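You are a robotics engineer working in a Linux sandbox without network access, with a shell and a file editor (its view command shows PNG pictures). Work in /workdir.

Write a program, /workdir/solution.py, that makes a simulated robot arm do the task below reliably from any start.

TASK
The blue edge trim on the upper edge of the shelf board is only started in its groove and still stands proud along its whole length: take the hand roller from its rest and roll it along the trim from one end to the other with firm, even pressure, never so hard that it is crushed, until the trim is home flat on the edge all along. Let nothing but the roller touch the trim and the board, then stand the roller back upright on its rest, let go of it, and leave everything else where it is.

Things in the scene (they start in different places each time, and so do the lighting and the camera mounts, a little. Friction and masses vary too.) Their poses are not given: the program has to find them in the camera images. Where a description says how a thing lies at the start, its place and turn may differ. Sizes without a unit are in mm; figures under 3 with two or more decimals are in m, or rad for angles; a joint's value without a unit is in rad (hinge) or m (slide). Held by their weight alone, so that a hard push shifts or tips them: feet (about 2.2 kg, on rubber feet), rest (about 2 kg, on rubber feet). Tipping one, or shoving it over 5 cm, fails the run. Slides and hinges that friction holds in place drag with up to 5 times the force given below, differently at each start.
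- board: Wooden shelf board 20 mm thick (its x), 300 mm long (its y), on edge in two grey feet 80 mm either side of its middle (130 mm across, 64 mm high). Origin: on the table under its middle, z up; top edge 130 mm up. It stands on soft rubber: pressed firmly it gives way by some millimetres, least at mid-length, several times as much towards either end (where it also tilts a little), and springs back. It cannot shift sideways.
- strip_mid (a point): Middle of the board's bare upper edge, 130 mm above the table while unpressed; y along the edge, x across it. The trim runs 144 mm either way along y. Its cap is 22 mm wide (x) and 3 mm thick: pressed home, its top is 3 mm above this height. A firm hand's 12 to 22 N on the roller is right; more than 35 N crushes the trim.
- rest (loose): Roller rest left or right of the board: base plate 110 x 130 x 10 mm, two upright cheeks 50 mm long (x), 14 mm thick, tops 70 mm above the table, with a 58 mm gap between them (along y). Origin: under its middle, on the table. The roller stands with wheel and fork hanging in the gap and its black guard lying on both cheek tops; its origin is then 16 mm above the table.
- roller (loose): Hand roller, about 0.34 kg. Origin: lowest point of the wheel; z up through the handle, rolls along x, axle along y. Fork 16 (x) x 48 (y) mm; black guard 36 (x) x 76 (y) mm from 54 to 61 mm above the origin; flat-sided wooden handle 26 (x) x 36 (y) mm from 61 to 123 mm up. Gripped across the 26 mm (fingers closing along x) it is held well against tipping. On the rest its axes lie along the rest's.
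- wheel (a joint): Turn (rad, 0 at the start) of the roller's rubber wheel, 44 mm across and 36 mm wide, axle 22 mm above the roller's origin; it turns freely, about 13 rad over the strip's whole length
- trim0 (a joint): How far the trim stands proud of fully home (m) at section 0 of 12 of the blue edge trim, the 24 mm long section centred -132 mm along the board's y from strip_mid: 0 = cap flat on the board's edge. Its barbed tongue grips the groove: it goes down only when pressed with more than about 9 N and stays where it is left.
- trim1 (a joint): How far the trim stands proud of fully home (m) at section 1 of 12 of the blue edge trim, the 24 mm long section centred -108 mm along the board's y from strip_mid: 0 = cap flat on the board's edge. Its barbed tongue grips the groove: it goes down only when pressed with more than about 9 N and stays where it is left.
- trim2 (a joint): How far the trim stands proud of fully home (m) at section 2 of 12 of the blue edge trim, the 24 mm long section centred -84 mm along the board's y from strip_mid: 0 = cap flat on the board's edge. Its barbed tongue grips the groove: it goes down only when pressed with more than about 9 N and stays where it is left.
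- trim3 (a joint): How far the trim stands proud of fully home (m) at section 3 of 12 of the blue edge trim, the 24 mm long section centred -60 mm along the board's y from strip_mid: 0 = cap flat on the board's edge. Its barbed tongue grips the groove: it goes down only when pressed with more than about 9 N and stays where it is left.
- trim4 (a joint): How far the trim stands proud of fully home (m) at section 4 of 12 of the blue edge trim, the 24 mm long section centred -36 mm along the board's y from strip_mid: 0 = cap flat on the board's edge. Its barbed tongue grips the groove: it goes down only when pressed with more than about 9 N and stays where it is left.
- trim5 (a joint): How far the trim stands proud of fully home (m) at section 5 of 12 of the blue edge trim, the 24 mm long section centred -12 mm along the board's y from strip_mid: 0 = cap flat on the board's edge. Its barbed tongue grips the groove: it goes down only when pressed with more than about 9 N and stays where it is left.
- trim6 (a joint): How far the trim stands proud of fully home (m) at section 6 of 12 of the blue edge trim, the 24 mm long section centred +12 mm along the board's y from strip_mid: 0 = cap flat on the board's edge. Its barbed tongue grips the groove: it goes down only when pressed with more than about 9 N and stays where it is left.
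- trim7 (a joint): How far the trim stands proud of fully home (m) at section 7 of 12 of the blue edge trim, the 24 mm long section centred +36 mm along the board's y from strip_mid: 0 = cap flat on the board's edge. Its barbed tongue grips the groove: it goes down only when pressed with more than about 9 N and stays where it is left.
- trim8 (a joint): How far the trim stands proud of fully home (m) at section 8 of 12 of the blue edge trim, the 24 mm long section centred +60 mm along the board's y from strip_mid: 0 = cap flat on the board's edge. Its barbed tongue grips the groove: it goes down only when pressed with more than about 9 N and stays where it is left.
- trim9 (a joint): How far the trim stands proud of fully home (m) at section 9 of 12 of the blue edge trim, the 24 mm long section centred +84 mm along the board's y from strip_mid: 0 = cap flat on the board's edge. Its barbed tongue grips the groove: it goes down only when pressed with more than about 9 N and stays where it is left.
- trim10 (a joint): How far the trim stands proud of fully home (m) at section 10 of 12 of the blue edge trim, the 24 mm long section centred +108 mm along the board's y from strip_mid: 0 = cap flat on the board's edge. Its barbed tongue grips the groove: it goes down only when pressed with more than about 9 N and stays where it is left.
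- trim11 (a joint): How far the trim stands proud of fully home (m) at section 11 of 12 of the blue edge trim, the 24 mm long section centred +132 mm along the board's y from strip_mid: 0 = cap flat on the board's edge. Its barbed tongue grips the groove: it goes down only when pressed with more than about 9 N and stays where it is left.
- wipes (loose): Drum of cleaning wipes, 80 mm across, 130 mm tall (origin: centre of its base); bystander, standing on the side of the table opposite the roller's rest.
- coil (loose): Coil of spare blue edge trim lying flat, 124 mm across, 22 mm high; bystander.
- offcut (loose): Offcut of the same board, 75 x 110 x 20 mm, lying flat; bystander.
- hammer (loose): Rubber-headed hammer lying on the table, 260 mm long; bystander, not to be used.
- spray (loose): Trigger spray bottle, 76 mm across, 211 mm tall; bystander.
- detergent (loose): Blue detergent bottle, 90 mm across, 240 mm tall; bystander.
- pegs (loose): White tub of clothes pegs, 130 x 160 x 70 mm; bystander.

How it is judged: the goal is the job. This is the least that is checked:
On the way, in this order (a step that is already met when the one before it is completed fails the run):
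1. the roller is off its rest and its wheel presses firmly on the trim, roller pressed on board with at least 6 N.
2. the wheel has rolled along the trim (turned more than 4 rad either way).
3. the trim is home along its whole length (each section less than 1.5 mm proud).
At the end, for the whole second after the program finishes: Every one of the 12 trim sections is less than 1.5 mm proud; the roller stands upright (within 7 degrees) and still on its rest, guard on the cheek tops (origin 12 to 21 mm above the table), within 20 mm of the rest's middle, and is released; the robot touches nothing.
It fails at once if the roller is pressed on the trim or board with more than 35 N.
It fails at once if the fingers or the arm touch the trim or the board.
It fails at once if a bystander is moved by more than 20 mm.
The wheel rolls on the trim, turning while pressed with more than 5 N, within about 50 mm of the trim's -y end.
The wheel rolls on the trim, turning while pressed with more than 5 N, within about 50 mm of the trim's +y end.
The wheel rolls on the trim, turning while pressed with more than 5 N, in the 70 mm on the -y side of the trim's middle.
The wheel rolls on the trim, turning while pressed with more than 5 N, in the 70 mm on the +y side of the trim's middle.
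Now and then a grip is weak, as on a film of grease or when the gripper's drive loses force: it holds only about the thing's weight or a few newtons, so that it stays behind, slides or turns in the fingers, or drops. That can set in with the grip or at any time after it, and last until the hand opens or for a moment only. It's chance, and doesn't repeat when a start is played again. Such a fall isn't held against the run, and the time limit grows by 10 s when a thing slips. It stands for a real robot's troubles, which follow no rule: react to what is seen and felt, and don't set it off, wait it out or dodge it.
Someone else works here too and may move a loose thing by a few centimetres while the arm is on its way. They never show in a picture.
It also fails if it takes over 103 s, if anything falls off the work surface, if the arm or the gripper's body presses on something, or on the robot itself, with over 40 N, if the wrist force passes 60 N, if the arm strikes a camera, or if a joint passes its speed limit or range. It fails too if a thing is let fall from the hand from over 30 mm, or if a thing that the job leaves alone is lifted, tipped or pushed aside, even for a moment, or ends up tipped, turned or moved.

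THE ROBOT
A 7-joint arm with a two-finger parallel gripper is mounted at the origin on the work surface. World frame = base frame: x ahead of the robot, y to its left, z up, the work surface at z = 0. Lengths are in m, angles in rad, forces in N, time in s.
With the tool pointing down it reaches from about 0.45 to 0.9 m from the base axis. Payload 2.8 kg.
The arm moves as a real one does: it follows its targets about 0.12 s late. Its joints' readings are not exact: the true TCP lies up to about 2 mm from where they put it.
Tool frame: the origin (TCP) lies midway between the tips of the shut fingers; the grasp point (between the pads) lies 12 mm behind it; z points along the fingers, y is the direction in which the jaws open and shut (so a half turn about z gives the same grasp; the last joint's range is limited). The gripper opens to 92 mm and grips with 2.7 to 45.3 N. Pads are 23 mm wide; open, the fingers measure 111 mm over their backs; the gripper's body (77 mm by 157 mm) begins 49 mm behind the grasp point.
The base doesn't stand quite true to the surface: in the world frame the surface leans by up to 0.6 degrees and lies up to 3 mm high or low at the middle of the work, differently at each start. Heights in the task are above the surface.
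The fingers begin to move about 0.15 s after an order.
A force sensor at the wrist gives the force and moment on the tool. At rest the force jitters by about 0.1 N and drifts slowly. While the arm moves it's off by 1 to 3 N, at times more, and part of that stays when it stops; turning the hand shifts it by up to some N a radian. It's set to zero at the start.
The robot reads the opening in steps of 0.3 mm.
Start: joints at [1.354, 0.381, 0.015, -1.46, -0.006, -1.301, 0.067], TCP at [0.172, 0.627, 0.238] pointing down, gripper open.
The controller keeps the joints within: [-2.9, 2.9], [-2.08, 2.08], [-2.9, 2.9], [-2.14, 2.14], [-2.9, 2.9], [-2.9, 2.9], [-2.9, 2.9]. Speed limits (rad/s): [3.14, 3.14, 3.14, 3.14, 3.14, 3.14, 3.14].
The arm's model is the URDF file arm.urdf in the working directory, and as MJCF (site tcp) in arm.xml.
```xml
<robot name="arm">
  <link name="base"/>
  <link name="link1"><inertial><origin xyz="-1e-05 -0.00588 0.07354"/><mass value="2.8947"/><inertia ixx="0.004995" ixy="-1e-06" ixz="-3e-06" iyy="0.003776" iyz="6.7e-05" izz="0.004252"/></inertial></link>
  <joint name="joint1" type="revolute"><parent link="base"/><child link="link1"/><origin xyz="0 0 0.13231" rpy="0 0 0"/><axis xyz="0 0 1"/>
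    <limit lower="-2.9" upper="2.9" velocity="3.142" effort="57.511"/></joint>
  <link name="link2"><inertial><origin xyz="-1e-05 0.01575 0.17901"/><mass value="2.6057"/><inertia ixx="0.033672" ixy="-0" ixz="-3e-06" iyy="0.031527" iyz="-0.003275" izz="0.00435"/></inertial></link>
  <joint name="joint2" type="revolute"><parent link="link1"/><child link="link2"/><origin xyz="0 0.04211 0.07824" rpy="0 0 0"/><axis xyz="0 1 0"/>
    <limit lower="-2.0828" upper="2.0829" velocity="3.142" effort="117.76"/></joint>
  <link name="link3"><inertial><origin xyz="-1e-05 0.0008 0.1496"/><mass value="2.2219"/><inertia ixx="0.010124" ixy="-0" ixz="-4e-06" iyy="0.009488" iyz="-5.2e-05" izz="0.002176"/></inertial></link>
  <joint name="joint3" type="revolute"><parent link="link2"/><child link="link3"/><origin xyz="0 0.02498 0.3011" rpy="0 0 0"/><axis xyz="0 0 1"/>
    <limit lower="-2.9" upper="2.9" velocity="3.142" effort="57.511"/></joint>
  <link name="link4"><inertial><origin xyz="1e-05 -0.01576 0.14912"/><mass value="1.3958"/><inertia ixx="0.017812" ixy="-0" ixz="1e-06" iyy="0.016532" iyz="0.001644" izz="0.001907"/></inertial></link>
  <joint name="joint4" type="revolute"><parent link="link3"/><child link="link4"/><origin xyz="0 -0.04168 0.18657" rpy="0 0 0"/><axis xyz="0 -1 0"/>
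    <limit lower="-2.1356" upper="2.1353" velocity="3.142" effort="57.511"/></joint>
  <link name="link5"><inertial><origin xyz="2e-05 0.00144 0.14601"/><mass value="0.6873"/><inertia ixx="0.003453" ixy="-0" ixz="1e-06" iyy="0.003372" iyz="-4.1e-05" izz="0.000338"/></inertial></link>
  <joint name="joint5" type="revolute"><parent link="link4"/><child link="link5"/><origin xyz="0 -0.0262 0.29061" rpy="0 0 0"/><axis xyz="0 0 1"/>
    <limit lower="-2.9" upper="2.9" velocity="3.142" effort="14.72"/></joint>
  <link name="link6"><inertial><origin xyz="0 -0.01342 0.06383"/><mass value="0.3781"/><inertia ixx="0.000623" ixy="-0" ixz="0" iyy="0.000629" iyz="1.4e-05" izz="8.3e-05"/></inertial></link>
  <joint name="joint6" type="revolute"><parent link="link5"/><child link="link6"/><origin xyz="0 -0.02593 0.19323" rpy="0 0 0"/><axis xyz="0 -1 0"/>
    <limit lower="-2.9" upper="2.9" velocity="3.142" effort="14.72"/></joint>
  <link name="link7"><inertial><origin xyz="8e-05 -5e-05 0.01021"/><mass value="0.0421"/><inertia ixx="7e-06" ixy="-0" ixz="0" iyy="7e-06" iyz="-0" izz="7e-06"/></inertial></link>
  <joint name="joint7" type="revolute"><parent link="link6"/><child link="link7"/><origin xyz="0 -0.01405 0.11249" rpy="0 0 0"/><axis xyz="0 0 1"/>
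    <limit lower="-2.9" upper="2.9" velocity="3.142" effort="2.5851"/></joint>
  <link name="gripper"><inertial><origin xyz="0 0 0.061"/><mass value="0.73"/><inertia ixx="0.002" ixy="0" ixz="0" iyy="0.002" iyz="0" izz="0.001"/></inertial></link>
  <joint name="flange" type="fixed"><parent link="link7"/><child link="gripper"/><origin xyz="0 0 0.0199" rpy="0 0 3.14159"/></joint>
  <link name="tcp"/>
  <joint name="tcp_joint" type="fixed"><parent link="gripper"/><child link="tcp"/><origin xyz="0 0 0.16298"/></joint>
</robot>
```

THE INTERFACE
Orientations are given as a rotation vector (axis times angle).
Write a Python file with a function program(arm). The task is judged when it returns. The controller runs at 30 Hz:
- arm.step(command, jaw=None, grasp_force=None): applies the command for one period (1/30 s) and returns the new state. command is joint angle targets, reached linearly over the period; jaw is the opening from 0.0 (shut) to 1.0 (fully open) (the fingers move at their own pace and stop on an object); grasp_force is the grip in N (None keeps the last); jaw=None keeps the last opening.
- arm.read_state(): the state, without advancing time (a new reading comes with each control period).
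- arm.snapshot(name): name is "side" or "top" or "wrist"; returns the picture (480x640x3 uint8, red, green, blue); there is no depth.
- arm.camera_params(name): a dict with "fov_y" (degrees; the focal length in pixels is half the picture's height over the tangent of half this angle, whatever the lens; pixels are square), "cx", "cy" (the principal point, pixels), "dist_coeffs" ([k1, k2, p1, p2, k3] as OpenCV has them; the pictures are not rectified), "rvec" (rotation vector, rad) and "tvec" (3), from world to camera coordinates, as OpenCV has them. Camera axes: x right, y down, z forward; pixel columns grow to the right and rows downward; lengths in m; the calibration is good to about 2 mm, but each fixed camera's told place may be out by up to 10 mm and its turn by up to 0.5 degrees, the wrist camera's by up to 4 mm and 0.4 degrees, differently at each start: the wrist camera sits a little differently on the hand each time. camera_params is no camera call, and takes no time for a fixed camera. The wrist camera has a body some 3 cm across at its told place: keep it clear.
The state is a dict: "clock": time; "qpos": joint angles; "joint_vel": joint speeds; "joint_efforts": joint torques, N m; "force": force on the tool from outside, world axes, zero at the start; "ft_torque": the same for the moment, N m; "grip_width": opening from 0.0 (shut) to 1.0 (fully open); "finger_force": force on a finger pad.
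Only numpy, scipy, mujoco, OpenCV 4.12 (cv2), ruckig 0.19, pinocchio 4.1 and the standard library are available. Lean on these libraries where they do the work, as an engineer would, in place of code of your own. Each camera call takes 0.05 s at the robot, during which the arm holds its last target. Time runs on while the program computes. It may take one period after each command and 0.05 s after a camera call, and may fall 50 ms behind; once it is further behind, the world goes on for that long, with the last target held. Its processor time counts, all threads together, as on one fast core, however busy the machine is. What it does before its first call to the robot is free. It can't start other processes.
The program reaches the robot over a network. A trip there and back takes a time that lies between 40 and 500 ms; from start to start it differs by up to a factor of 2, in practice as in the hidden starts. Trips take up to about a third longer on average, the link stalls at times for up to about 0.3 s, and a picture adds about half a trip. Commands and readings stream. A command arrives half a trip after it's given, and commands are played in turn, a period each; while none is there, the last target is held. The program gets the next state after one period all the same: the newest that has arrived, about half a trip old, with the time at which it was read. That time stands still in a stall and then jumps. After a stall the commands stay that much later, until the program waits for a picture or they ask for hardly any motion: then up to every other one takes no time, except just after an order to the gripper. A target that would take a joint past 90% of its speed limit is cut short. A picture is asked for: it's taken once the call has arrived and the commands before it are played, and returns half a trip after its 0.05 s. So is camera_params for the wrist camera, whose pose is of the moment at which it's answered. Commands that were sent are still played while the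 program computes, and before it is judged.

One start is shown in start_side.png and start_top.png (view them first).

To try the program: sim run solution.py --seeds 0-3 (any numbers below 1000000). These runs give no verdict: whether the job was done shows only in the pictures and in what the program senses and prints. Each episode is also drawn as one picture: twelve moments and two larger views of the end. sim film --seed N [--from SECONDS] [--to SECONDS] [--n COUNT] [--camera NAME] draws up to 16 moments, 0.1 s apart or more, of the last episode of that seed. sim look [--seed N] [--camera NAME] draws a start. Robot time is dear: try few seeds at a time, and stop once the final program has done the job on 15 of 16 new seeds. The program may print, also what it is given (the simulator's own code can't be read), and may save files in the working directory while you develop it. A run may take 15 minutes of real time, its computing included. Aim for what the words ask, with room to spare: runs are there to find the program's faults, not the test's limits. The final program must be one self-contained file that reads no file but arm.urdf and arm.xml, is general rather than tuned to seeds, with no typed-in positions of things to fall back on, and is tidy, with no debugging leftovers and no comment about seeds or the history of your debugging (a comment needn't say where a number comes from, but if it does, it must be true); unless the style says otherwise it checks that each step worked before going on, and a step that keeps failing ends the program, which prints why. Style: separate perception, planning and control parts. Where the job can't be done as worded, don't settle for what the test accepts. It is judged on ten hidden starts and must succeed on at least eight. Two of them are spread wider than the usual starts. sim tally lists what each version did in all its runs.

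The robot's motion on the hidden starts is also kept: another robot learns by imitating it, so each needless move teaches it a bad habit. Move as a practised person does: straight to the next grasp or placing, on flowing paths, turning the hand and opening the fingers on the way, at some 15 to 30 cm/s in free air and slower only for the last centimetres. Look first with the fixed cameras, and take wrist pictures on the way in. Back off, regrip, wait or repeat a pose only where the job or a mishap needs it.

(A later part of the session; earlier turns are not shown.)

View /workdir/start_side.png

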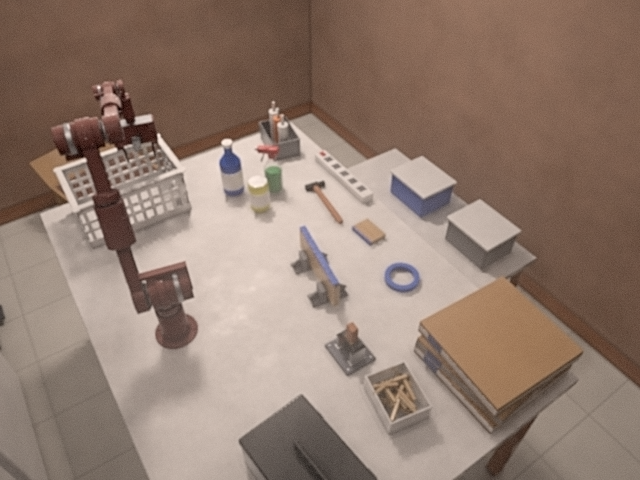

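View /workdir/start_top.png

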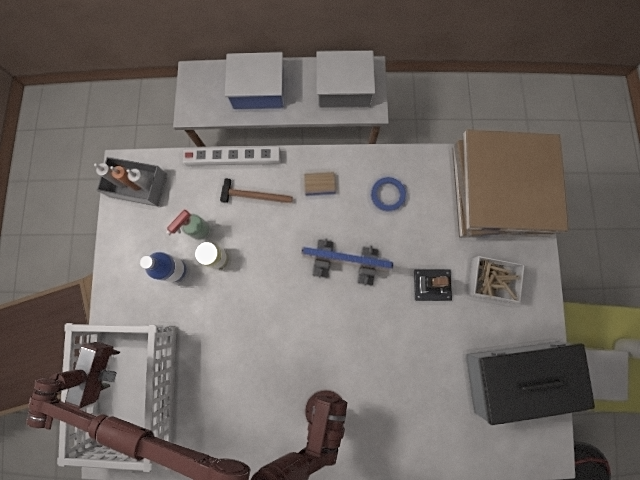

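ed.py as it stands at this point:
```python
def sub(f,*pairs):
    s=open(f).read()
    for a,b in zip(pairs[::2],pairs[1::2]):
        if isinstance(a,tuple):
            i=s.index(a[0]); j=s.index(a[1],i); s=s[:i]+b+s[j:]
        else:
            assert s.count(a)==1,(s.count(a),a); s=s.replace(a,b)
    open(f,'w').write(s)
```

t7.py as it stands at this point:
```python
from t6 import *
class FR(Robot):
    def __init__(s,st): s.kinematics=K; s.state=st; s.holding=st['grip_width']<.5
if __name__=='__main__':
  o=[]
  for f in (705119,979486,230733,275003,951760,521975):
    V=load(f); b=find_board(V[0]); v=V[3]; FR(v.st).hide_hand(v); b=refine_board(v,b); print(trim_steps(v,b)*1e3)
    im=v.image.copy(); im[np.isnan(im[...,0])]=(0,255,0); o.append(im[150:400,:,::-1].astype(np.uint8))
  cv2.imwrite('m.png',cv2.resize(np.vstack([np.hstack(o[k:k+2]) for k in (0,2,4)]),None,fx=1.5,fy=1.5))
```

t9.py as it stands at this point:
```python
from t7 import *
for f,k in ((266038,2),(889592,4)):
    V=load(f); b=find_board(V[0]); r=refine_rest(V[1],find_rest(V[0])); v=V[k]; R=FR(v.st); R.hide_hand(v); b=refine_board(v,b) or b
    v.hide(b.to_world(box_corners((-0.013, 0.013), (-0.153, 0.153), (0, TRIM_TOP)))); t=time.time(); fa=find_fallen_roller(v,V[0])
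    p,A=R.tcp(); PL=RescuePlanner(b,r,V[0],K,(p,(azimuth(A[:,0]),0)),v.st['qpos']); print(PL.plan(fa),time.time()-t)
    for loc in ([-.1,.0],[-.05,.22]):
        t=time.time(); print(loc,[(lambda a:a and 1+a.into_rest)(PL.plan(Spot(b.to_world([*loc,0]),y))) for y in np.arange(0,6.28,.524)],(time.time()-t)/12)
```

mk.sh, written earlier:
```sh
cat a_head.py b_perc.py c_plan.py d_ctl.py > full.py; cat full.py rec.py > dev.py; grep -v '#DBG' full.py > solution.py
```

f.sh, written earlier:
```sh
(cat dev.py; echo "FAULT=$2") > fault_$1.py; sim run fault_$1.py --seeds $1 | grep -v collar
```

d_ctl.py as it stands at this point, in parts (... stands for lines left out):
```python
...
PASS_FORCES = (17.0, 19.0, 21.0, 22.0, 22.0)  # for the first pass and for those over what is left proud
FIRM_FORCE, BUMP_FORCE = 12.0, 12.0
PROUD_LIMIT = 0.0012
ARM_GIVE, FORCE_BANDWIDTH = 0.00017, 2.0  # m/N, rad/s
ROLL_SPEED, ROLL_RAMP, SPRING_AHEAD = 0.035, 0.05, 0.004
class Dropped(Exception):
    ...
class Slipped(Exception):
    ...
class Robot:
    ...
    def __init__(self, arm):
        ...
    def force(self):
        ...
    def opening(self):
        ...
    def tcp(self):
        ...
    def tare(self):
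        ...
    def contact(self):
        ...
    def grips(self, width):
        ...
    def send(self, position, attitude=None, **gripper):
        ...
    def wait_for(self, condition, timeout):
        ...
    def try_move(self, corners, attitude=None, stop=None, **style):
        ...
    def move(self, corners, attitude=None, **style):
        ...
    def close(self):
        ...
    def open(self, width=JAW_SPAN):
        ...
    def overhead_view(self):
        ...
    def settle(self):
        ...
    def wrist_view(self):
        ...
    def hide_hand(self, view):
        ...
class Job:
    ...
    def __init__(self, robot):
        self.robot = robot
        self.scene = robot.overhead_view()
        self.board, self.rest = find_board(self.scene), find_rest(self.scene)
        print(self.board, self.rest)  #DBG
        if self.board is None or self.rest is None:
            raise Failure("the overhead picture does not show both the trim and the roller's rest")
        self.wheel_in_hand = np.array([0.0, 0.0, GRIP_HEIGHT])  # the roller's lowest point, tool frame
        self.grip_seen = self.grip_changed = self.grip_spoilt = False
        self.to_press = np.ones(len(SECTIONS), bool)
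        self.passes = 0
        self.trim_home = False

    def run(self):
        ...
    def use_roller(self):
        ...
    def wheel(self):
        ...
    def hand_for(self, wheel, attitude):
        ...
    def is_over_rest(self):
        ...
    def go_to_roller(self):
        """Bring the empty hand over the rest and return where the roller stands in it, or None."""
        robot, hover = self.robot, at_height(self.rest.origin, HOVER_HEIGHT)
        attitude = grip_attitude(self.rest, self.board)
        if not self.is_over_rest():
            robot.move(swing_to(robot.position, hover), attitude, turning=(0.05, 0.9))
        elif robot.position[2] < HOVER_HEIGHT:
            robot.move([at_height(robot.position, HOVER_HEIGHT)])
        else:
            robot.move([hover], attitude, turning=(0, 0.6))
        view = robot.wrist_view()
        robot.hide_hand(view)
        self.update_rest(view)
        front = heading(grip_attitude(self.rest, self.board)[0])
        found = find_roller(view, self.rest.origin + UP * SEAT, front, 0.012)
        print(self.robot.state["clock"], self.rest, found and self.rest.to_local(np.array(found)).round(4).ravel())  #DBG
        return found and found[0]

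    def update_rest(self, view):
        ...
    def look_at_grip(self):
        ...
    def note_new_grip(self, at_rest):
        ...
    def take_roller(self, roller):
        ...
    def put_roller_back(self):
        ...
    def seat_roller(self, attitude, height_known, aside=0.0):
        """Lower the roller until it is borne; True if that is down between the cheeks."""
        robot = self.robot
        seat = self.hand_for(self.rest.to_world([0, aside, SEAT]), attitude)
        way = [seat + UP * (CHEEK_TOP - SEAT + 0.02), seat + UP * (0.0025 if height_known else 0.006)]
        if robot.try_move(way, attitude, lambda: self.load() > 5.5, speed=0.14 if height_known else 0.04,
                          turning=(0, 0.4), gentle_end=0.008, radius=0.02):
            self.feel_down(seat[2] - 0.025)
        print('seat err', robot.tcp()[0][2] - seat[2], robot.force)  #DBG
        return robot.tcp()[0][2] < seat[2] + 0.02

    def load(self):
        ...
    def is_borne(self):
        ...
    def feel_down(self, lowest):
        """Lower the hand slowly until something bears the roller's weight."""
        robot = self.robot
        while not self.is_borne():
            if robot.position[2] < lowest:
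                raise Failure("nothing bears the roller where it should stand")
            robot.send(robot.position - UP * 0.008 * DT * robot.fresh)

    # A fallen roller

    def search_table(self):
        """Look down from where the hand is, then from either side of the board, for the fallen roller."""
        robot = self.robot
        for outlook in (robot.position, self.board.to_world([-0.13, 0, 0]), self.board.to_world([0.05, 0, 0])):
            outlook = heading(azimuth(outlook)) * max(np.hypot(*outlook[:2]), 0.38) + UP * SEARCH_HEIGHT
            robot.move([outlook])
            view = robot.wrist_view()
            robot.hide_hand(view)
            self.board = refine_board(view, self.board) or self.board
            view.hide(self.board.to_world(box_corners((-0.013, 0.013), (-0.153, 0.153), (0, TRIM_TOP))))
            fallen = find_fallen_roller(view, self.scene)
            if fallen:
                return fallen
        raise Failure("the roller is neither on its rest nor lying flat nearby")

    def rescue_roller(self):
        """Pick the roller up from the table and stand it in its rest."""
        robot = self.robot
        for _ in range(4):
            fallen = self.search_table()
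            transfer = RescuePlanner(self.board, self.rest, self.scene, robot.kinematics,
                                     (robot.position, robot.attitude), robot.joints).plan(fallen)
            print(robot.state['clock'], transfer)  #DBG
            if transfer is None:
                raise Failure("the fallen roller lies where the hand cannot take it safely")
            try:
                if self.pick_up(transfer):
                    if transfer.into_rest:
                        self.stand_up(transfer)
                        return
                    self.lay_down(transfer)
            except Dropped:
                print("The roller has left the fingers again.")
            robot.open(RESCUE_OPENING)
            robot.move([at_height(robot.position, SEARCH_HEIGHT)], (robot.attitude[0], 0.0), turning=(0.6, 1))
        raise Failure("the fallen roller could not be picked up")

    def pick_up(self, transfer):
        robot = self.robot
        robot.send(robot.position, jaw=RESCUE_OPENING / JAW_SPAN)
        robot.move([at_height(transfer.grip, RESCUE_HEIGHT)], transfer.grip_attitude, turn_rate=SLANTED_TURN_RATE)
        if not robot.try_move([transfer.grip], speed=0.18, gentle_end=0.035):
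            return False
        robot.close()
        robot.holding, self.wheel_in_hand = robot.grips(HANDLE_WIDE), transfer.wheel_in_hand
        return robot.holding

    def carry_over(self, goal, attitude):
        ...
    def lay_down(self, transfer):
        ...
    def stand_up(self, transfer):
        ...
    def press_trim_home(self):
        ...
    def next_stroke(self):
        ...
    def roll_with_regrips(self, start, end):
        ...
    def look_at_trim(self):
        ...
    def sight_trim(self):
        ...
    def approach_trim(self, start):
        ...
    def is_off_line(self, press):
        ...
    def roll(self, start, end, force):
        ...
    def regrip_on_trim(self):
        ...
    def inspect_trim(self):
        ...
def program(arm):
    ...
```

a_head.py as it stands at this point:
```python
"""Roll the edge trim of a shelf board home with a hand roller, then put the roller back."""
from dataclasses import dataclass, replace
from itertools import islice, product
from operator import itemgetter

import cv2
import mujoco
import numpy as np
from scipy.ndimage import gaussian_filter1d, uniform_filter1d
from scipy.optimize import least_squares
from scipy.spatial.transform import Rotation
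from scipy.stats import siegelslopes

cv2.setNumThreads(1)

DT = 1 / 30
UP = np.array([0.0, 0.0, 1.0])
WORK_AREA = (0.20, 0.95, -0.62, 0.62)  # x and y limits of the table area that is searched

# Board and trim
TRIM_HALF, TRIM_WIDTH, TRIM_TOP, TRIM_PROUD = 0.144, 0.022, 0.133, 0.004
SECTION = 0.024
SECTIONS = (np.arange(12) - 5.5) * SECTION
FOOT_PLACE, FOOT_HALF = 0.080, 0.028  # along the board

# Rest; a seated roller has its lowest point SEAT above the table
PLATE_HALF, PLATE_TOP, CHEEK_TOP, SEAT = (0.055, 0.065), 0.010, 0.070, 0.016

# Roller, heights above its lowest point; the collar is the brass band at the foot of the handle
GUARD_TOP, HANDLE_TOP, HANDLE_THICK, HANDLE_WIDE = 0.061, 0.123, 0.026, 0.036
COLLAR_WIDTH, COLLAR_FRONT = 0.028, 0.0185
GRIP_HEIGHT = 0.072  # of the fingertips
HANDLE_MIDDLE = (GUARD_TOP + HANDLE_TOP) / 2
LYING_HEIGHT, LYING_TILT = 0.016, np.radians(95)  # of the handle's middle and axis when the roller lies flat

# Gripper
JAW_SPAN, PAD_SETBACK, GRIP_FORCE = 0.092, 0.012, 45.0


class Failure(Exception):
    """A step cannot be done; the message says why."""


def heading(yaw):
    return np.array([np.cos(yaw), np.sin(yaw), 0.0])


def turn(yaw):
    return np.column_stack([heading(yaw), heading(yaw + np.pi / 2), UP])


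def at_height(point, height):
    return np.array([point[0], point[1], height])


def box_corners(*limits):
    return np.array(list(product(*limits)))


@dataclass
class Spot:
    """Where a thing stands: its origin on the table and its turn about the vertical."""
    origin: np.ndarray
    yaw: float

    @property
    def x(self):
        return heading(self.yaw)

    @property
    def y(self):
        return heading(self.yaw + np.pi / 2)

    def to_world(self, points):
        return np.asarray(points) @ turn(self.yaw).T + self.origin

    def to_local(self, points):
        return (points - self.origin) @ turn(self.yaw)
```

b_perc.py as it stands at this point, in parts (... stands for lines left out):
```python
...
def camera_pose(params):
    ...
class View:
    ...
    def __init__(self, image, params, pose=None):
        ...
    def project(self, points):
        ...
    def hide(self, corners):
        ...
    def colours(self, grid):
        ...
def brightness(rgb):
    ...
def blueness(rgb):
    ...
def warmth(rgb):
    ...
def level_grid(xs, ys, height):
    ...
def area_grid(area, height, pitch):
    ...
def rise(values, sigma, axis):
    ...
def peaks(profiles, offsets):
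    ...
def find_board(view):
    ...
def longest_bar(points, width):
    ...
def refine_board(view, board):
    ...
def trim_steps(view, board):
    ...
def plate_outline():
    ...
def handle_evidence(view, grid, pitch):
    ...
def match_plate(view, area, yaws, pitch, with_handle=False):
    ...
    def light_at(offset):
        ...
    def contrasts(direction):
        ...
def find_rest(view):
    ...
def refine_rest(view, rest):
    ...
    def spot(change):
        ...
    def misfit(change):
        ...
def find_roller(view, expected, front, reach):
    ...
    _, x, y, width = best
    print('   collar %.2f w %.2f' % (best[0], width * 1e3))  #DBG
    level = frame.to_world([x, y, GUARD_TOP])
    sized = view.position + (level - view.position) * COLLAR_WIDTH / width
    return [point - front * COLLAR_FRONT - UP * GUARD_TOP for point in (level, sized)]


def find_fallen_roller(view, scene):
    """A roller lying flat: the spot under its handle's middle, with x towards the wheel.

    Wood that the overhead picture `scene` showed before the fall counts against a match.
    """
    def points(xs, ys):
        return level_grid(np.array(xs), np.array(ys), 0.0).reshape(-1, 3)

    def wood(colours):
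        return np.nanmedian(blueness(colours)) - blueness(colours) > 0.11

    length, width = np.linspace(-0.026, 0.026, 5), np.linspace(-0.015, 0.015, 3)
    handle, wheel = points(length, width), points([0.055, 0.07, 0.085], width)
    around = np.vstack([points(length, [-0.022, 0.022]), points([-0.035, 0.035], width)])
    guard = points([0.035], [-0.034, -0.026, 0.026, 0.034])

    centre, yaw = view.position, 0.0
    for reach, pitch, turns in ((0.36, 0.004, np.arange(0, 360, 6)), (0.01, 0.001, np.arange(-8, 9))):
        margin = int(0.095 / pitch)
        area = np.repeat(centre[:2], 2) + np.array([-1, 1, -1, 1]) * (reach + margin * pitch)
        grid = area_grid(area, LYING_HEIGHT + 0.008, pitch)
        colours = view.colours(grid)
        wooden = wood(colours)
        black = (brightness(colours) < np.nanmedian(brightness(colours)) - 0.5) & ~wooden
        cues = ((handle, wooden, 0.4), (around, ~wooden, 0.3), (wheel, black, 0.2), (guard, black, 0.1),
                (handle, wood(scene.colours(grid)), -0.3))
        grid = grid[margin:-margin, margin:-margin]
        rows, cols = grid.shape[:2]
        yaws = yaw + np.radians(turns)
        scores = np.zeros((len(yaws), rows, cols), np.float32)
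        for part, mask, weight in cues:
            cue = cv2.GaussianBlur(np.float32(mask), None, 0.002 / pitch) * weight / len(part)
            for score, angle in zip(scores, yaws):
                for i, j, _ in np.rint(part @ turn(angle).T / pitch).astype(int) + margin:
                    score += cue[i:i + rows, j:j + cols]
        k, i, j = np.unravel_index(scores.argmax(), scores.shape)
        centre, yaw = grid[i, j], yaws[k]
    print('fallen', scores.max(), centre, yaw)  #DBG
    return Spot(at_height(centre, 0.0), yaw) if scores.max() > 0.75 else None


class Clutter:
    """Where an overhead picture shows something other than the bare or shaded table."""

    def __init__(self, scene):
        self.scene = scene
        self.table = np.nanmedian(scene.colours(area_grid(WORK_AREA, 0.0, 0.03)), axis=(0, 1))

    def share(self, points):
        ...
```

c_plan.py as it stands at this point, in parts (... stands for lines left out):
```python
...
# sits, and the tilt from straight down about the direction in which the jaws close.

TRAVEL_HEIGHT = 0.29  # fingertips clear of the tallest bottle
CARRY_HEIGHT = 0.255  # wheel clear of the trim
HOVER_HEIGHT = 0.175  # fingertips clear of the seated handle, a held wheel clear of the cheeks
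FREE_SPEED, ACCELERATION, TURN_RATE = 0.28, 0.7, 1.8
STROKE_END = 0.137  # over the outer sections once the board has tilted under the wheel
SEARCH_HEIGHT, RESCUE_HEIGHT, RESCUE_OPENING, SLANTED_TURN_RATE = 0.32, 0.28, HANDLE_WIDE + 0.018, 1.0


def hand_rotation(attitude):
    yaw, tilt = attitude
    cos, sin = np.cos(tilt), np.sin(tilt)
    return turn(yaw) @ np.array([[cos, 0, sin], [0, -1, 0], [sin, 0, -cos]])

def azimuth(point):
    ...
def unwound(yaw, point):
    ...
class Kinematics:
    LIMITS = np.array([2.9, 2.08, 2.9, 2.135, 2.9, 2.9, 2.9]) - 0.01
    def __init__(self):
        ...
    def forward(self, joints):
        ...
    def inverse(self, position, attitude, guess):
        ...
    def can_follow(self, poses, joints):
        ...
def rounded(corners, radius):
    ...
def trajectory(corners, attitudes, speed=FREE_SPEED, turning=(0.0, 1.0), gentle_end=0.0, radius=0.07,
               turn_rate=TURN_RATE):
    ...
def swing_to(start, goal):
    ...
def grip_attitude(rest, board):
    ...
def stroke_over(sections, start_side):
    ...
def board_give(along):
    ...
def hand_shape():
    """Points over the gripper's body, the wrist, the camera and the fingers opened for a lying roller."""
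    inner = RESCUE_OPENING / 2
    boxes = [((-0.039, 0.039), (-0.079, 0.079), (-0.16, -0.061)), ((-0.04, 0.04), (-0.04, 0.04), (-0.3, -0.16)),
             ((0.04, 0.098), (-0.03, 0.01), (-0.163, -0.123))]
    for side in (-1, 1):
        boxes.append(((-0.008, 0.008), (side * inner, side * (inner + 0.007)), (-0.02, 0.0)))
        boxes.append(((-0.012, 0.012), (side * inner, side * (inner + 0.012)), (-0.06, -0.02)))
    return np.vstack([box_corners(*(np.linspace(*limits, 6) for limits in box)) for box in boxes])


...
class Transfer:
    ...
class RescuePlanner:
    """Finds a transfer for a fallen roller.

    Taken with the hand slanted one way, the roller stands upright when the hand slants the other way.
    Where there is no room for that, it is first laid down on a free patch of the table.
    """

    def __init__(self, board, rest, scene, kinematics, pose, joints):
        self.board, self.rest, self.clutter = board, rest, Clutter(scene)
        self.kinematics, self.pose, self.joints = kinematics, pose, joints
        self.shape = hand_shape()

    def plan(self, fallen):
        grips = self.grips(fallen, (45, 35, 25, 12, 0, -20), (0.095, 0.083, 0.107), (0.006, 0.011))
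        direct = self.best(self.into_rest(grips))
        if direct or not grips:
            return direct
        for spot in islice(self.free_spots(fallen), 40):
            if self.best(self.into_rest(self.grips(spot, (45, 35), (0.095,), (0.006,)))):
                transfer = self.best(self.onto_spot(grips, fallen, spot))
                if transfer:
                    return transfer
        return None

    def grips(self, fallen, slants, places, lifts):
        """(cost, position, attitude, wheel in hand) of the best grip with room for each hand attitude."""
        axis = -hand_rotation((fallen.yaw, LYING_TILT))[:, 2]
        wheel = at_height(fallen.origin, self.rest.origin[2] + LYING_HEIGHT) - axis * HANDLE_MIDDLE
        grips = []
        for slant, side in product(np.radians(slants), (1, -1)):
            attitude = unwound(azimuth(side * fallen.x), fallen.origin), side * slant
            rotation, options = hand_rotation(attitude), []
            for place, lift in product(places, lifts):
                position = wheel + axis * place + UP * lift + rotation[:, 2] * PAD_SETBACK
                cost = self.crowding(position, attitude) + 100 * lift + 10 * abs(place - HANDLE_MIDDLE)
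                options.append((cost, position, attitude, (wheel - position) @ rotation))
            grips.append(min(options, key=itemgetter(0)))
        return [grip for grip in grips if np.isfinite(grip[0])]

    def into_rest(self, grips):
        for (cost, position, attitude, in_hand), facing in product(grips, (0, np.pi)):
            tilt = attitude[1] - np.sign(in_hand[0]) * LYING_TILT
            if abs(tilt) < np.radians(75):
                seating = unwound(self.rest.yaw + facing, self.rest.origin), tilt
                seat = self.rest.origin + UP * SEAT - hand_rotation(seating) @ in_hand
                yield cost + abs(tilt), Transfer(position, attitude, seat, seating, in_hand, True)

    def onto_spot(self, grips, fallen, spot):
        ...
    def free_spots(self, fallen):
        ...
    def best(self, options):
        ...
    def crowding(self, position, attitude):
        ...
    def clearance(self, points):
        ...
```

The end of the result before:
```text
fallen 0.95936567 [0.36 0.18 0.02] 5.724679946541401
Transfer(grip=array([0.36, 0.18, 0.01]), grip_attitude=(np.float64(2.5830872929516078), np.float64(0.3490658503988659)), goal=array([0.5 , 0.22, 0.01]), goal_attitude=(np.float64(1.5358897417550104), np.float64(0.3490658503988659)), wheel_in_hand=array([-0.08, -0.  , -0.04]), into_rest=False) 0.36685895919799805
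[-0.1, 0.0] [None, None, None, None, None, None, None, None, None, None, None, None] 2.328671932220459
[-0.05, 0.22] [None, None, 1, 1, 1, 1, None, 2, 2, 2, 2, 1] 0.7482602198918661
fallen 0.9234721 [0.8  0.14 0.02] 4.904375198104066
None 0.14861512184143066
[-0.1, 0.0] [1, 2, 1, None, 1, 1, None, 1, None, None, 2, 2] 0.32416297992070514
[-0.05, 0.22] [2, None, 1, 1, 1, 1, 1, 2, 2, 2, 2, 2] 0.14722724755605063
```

```bash
cd /workdir; python3 - <<'E'
from ed import sub
sub('d_ctl.py',"(0.0025 if height_known else 0.006)","(0.0 if height_known else 0.006)",
"            self.feel_down(seat[2]","            robot.wait_for(self.is_borne, 0.2 if height_known else 0.0)\n            self.feel_down(seat[2]","UP * 0.008 * DT","UP * 0.006 * DT")
E
sh mk.sh; (sh f.sh 16 "('drop',1.2,.3)"; sh f.sh 14 "('drop',1.8,.3)"; sh f.sh 24 "('drop',0.55,.3)" ) | grep -v 'Spot('
```

```text
seed 16: stopped at 32.84 s: the arm or the gripper's body pressed on something with over 40 N (arm wrist1 on spray_c2) (32.84 s, 0.66 s of it while the program computed)
  peaks (forces smoothed over 0.04 s; joint_speed as a share of its limit): {'wrist_N': 4.81, 'joint_speed': 0.47}; upsets: ['feet was moved 20 mm at 12.6 s']
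  printed:
    FAULT ('drop', 1.2, 0.3) 6.55
    The roller has left the fingers.
    fallen 0.92389697 [0.43953473 0.09562049 0.024     ] 2.303834612632515
    8.8167 Transfer(grip=array([0.43353547, 0.10228334, 0.01016978]), grip_attitude=(np.float64(2.3038346126325147), np.float64(0.0)), goal=array([0.55400074, 0.16666285, 0.01016978]), goal_attitude=(np.float64(2.3038346126325138), np.float64(0.0)), wheel_in_hand=array([ 8.26841599e-02, -4.15481684e-17, -1.32339266e-02]), into_rest=False)
    fallen 0.9528348 [0.56535956 0.15341294 0.024     ] 2.286381320112572
    21.5167 Transfer(grip=array([0.5639931 , 0.15498488, 0.01024821]), grip_attitude=(np.float64(2.2863813201125716), np.float64(0.4363323129985824)), goal=array([0.33201659, 0.27471735, 0.1057582 ]), goal_attitude=(np.float64(0.274420573344333), np.float64(-1.2217304763960308)), wheel_in_hand=array([8.67350894e-02, 8.39552794e-18, 2.59297603e-02]), into_rest=True)
    LOG d/r_266038.pkl
seed 16 drawn, picture: /workdir/pics/film_28_16.png
1 run
seed 14: ran (16.33 s, 0.38 s of it while the program computed)
  peaks (forces smoothed over 0.04 s; joint_speed as a share of its limit): {'wrist_N': 4.25, 'joint_speed': 0.48}
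  printed:
    FAULT ('drop', 1.8, 0.3) 9.575
    9.9917 in hand [ 0.0088 -0.0021  0.072 ] [-0.0003 -0.0008  0.0996] [ 0.     -0.0008  0.0985]
    The roller has slipped in the fingers; taking a new grip at the rest.
    The roller has left the fingers.
    fallen 0.6593272 [ 0.38027712 -0.39562324  0.024     ] 0.6981317007977318
    fallen 0.6697372 [ 0.31166249 -0.22207348  0.024     ] 3.351032163829113
    fallen 0.41874024 [ 0.40391055 -0.30343246  0.024     ] 5.811946409141117
    Stopped: the roller is neither on its rest nor lying flat nearby.
    LOG d/r_33195.pkl
seed 14 drawn, picture: /workdir/pics/film_29_14.png
1 run
seed 24: ran (10.17 s, 0.72 s of it while the program computed)
  peaks (forces smoothed over 0.04 s; joint_speed as a share of its limit): {'wrist_N': 5.09, 'joint_speed': 0.43}
  printed:
    FAULT ('drop', 0.55, 0.3) 6.5167
    The roller has left the fingers.
    fallen 0.78411406 [0.4866583  0.32052086 0.024     ] 5.026548245743669
    8.775 None
    Stopped: the fallen roller lies where the hand cannot take it safely.
    LOG d/r_59053.pkl
seed 24 drawn, picture: /workdir/pics/film_30_24.png
1 run
```

```bash
cd /workdir; python3 show.py 33195; cp m.png m0.png; python3 show.py 59053; python3 -c "
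import cv2,numpy as np
cv2.imwrite('z.png',np.vstack([cv2.imread('m0.png'),cv2.imread('m.png')]))"
```

View /workdir/z.png

View /workdir/pics/film_28_16.png

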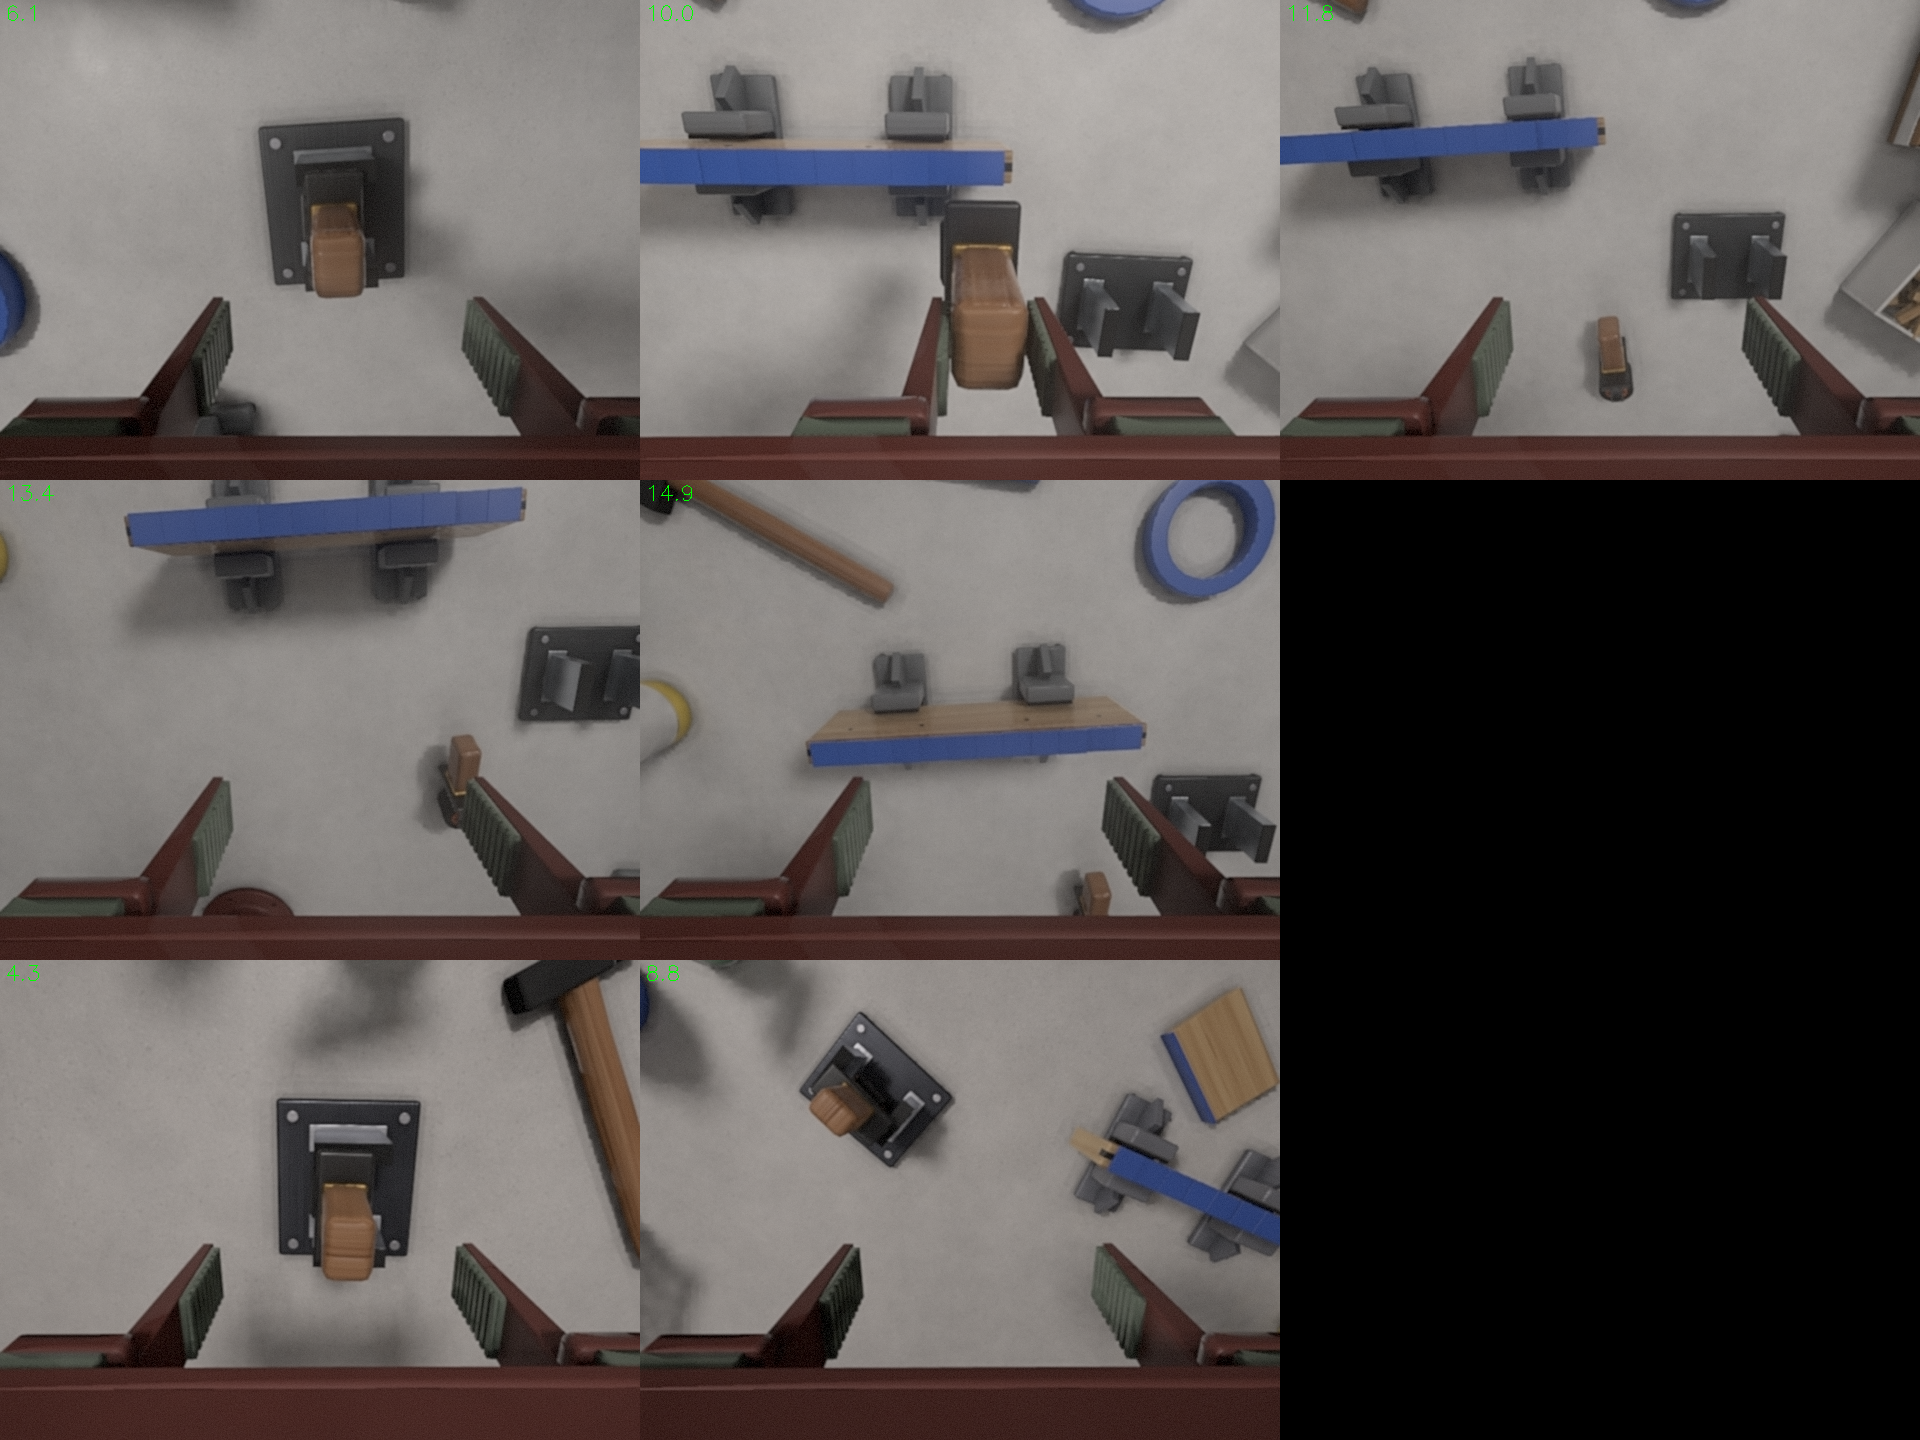

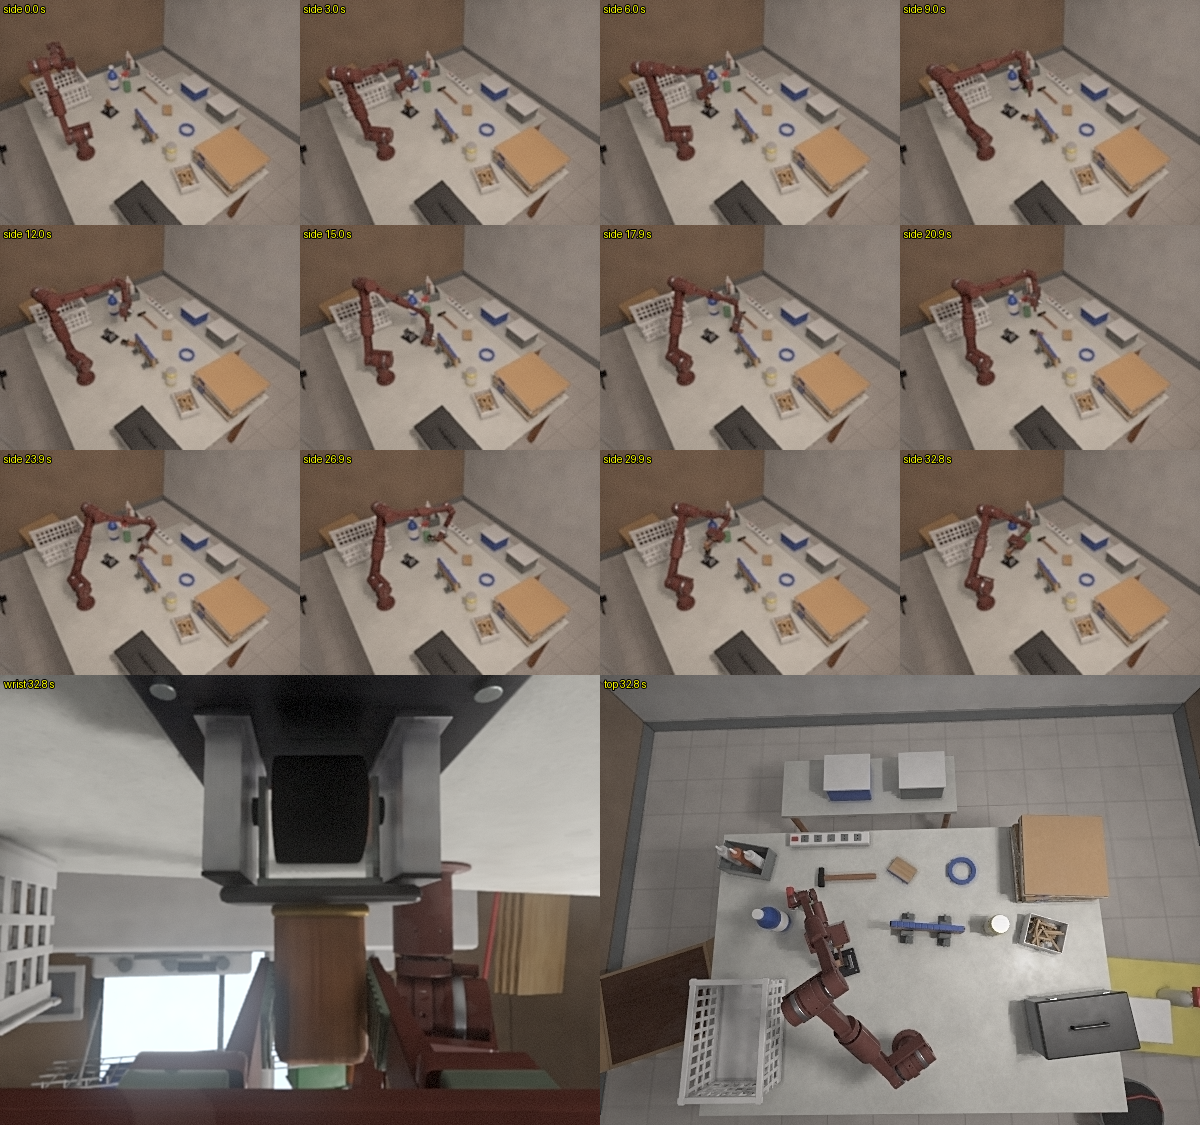

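```bash
cd /workdir; python3 - <<'E'
from ed import sub
sub('a_head.py',("LYING_HEIGHT, LYING_TILT","\n# Gripper"),"")
open('a_head.py','a').write('''@dataclass(frozen=True)
class Posture:
    """One of the ways in which a fallen roller comes to rest."""
    tilt: float  # of its axis, from upright
    height: float  # of the handle's middle
    width: float  # of the handle, seen from above
    facing: float  # about its axis, from the roller's x to the side that is up


FLAT = Posture(np.radians(95), 0.016, HANDLE_WIDE, 0.0)
ON_EDGE = Posture(np.radians(70), 0.048, HANDLE_THICK, np.pi / 2)


''')
sub('b_perc.py',("def find_fallen_roller","class Clutter"),'''def match_fallen_roller(view, scene, posture):
    """The best match (score up to 1, spot) of a lying roller: under its handle's middle, x towards the wheel.

    Wood that the overhead picture `scene` showed before the fall counts against a match.
    """
    def points(xs, ys):
        return level_grid(np.array(xs), np.array(ys), 0.0).reshape(-1, 3)

    def wood(colours):
        return np.nanmedian(blueness(colours)) - blueness(colours) > 0.11

    def black(colours):
        return (brightness(colours) < np.nanmedian(brightness(colours)) - 0.5) & ~wood(colours)

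    length, half = np.linspace(-0.026, 0.026, 5), posture.width / 2
    width = np.linspace(0.003 - half, half - 0.003, 3)
    handle, wheel = points(length, width), points([0.055, 0.07, 0.085], width)
    around = np.vstack([points(length, [-half - 0.004, half + 0.004]), points([-0.036, 0.036], width)])
    guard_tips = points([0.035], [-0.034, -0.028, 0.028, 0.034])

    centre, yaw = view.position, 0.0
    for reach, pitch, turns in ((0.36, 0.004, np.arange(0, 360, 6)), (0.01, 0.001, np.arange(-8, 9))):
        margin = int(0.095 / pitch)
        area = np.repeat(centre[:2], 2) + np.array([-1, 1, -1, 1]) * (reach + margin * pitch)
        grid = area_grid(area, posture.height + 0.008, pitch)
        colours = view.colours(grid)
        cues = ((handle, wood(colours), 0.35), (around, ~wood(colours), 0.3),
                (wheel, black(view.colours(area_grid(area, 0.028, pitch))), 0.2),
                (guard_tips, black(colours) == (posture is FLAT), 0.15), (handle, wood(scene.colours(grid)), -0.3))
        grid = grid[margin:-margin, margin:-margin]
        rows, cols = grid.shape[:2]
        yaws = yaw + np.radians(turns)
        scores = np.zeros((len(yaws), rows, cols), np.float32)
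        for part, mask, weight in cues:
            cue = cv2.GaussianBlur(np.float32(mask), None, 0.002 / pitch) * weight / len(part)
            for score, angle in zip(scores, yaws):
                for i, j, _ in np.rint(part @ turn(angle).T / pitch).astype(int) + margin:
                    score += cue[i:i + rows, j:j + cols]
        k, i, j = np.unravel_index(scores.argmax(), scores.shape)
        centre, yaw = grid[i, j], yaws[k]
    print('fallen', posture.width, scores.max(), centre, yaw)  #DBG
    return scores.max(), Spot(at_height(centre, 0.0), yaw)


def find_fallen_roller(view, scene):
    """Spot and posture of the roller lying on the table, or None."""
    matches = [(*match_fallen_roller(view, scene, posture), posture) for posture in (FLAT, ON_EDGE)]
    score, spot, posture = max(matches, key=itemgetter(0))
    return (spot, posture) if score > 0.78 else None


def shows_seated_handle(view, rest):
    pitch = 0.003
    offsets = np.arange(-30, 31) * pitch
    evidence = handle_evidence(view, rest.to_world(level_grid(offsets, offsets, PLATE_TOP)), pitch)
    return evidence[28:33, 28:33].max() > 0.6


''')
sub('c_plan.py',"def __init__(self, board, rest, scene, kinematics, pose, joints):\n        self.board, self.rest, self.clutter = board, rest, Clutter(scene)",
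"def __init__(self, posture, board, rest, scene, kinematics, pose, joints):\n        self.posture, self.board, self.rest, self.clutter = posture, board, rest, Clutter(scene)",
"(45, 35, 25, 12, 0, -20)","(45, 25, 12, 0, -20)","self.grips(spot, (45, 35)","self.grips(spot, (45,)",
"(fallen.yaw, LYING_TILT)","(fallen.yaw, self.posture.tilt)","+ LYING_HEIGHT)","+ self.posture.height)","* LYING_TILT","* self.posture.tilt",
"            if abs(tilt) < np.radians(75):","            if abs(tilt) < SEATING_TILT and cost < CROWDED:","self.rest.yaw + facing,","self.rest.yaw + self.posture.facing + facing,",
"((-0.04, 0.04), (-0.04, 0.04), (-0.3, -0.16))","((-0.04, 0.04), (-0.05, 0.05), (-0.34, -0.16))",
"SEARCH_HEIGHT, RESCUE_HEIGHT, RESCUE_OPENING, SLANTED_TURN_RATE = 0.32, 0.28, HANDLE_WIDE + 0.018, 1.0\n",
"""
# For a fallen roller
SEARCH_HEIGHT, RESCUE_HEIGHT, RESCUE_OPENING, SLANTED_TURN_RATE = 0.32, 0.28, HANDLE_WIDE + 0.018, 1.0
SEATING_TILT = np.radians(52)  # at most, which keeps the wrist above the bottles
CROWDED = 2.0  # cost of a grip above which the roller is first moved to a better spot
""")
sub('d_ctl.py',("    def search_table","    def rescue_roller"),'''    def look_down(self, outlook):
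        robot = self.robot
        robot.move([heading(azimuth(outlook)) * np.clip(np.hypot(*outlook[:2]), 0.33, 0.8) + UP * SEARCH_HEIGHT])
        view = robot.wrist_view()
        robot.hide_hand(view)
        self.board = refine_board(view, self.board) or self.board
        view.hide(self.board.to_world(BOARD_BOX))
        return view

    def search_table(self):
        """Spot and posture of the fallen roller, or None if it has fallen back into its rest."""
        robot = self.robot
        for outlook in (robot.position, self.board.to_world([-0.13, 0, 0]), self.board.to_world([0.05, 0, 0])):
            view = self.look_down(outlook)
            if shows_seated_handle(view, self.rest):
                return None
            found = find_fallen_roller(view, self.scene)
            if found and np.hypot(*(found[0].origin - view.position)[:2]) > 0.12:
                view = self.look_down(robot.position + found[0].origin - view.position)
                found = find_fallen_roller(view, self.scene)
            if found:
                return found
        raise Failure("the roller is neither on its rest nor lying on the table nearby")

''',
"""            fallen = self.search_table()
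            transfer = RescuePlanner(self.board""","""            found = self.search_table()
            if found is None:
                return
            fallen, posture = found
            transfer = RescuePlanner(posture, self.board""",
"self.pick_up(transfer):","self.pick_up(transfer, posture.width):","def pick_up(self, transfer):","def pick_up(self, transfer, width):","robot.grips(HANDLE_WIDE)","robot.grips(width)",
"        self.wheel_in_hand = np.array([0.0, 0.0, GRIP_HEIGHT])  #","        self.scene.hide(self.board.to_world(BOARD_BOX))\n        self.wheel_in_hand = np.array([0.0, 0.0, GRIP_HEIGHT])  #",
"""        attitude = grip_attitude(self.rest, self.board)
        if not self.is_over""","""        attitude = grip_attitude(self.rest, self.board)
        robot.send(robot.position, jaw=1.0)
        if not self.is_over""")
sub('a_head.py',"    return np.array(list(product(*limits)))\n","    return np.array(list(product(*limits)))\n\n\nBOARD_BOX = box_corners((-0.015, 0.015), (-0.154, 0.154), (0.0, TRIM_TOP + TRIM_PROUD))\n")
E
sh mk.sh; cat > t9.py <<'E'
from t7 import *
for f,k in ((266038,2),(266038,3),(889592,4),(33195,3),(33195,4),(33195,5),(59053,2)):
    V=load(f); b=find_board(V[0]); r=refine_rest(V[1],find_rest(V[0])); V[0].hide(b.to_world(BOARD_BOX)); v=V[k]; R=FR(v.st); R.hide_hand(v); b=refine_board(v,b) or b
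    v.hide(b.to_world(BOARD_BOX)); t=time.time(); print(f,k,shows_seated_handle(v,r)); fa=find_fallen_roller(v,V[0])
    if fa: p,A=R.tcp(); PL=RescuePlanner(fa[1],b,r,V[0],K,(p,(azimuth(A[:,0]),0)),v.st['qpos']); print(PL.plan(fa[0]),time.time()-t)
E
python3 t9.py
```

```text
266038 2 False
fallen 0.036 0.9148455 [0.44 0.1  0.02] 2.303834612632515
fallen 0.026 0.85528386 [0.44 0.1  0.06] 2.356194490192345
Transfer(grip=array([0.43, 0.1 , 0.01]), grip_attitude=(np.float64(2.3038346126325147), np.float64(0.0)), goal=array([0.55, 0.17, 0.01]), goal_attitude=(np.float64(2.3038346126325138), np.float64(0.0)), wheel_in_hand=array([ 0.08, -0.  , -0.01]), into_rest=False) 0.8420002460479736
266038 3 False
fallen 0.036 0.9565803 [0.57 0.15 0.02] 2.286381320112572
fallen 0.026 0.82461226 [0.56 0.16 0.06] 2.1642082724729685
Transfer(grip=array([0.55, 0.17, 0.01]), grip_attitude=(np.float64(2.2863813201125716), np.float64(0.7853981633974483)), goal=array([0.33, 0.28, 0.09]), goal_attitude=(np.float64(0.2744535469054177), np.float64(-0.8726646259971649)), wheel_in_hand=array([ 0.06, -0.  ,  0.05]), into_rest=True) 0.6983485221862793
889592 4 False
fallen 0.036 0.91655487 [0.8  0.14 0.02] 4.869468613064179
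fallen 0.026 0.8343816 [0.79 0.13 0.06] 4.852015320544235
None 0.5308821201324463
33195 3 False
fallen 0.036 0.6998093 [ 0.38 -0.39  0.02] 0.6981317007977318
fallen 0.026 0.76359534 [ 0.36 -0.42  0.06] 0.6981317007977318
33195 4 False
fallen 0.036 0.6499924 [ 0.41 -0.3   0.02] 5.009094953223725
fallen 0.026 0.76281744 [ 0.32 -0.21  0.06] 3.1764992386296798
33195 5 False
fallen 0.036 0.41956204 [ 0.4  -0.3   0.02] 5.811946409141117
fallen 0.026 0.69886047 [0.69 0.24 0.06] 1.6231562043547265
59053 2 True
fallen 0.036 0.796006 [0.49 0.32 0.02] 5.026548245743669
fallen 0.026 0.76248664 [0.26 0.29 0.06] 5.899212871740834
None 0.5052816867828369
```

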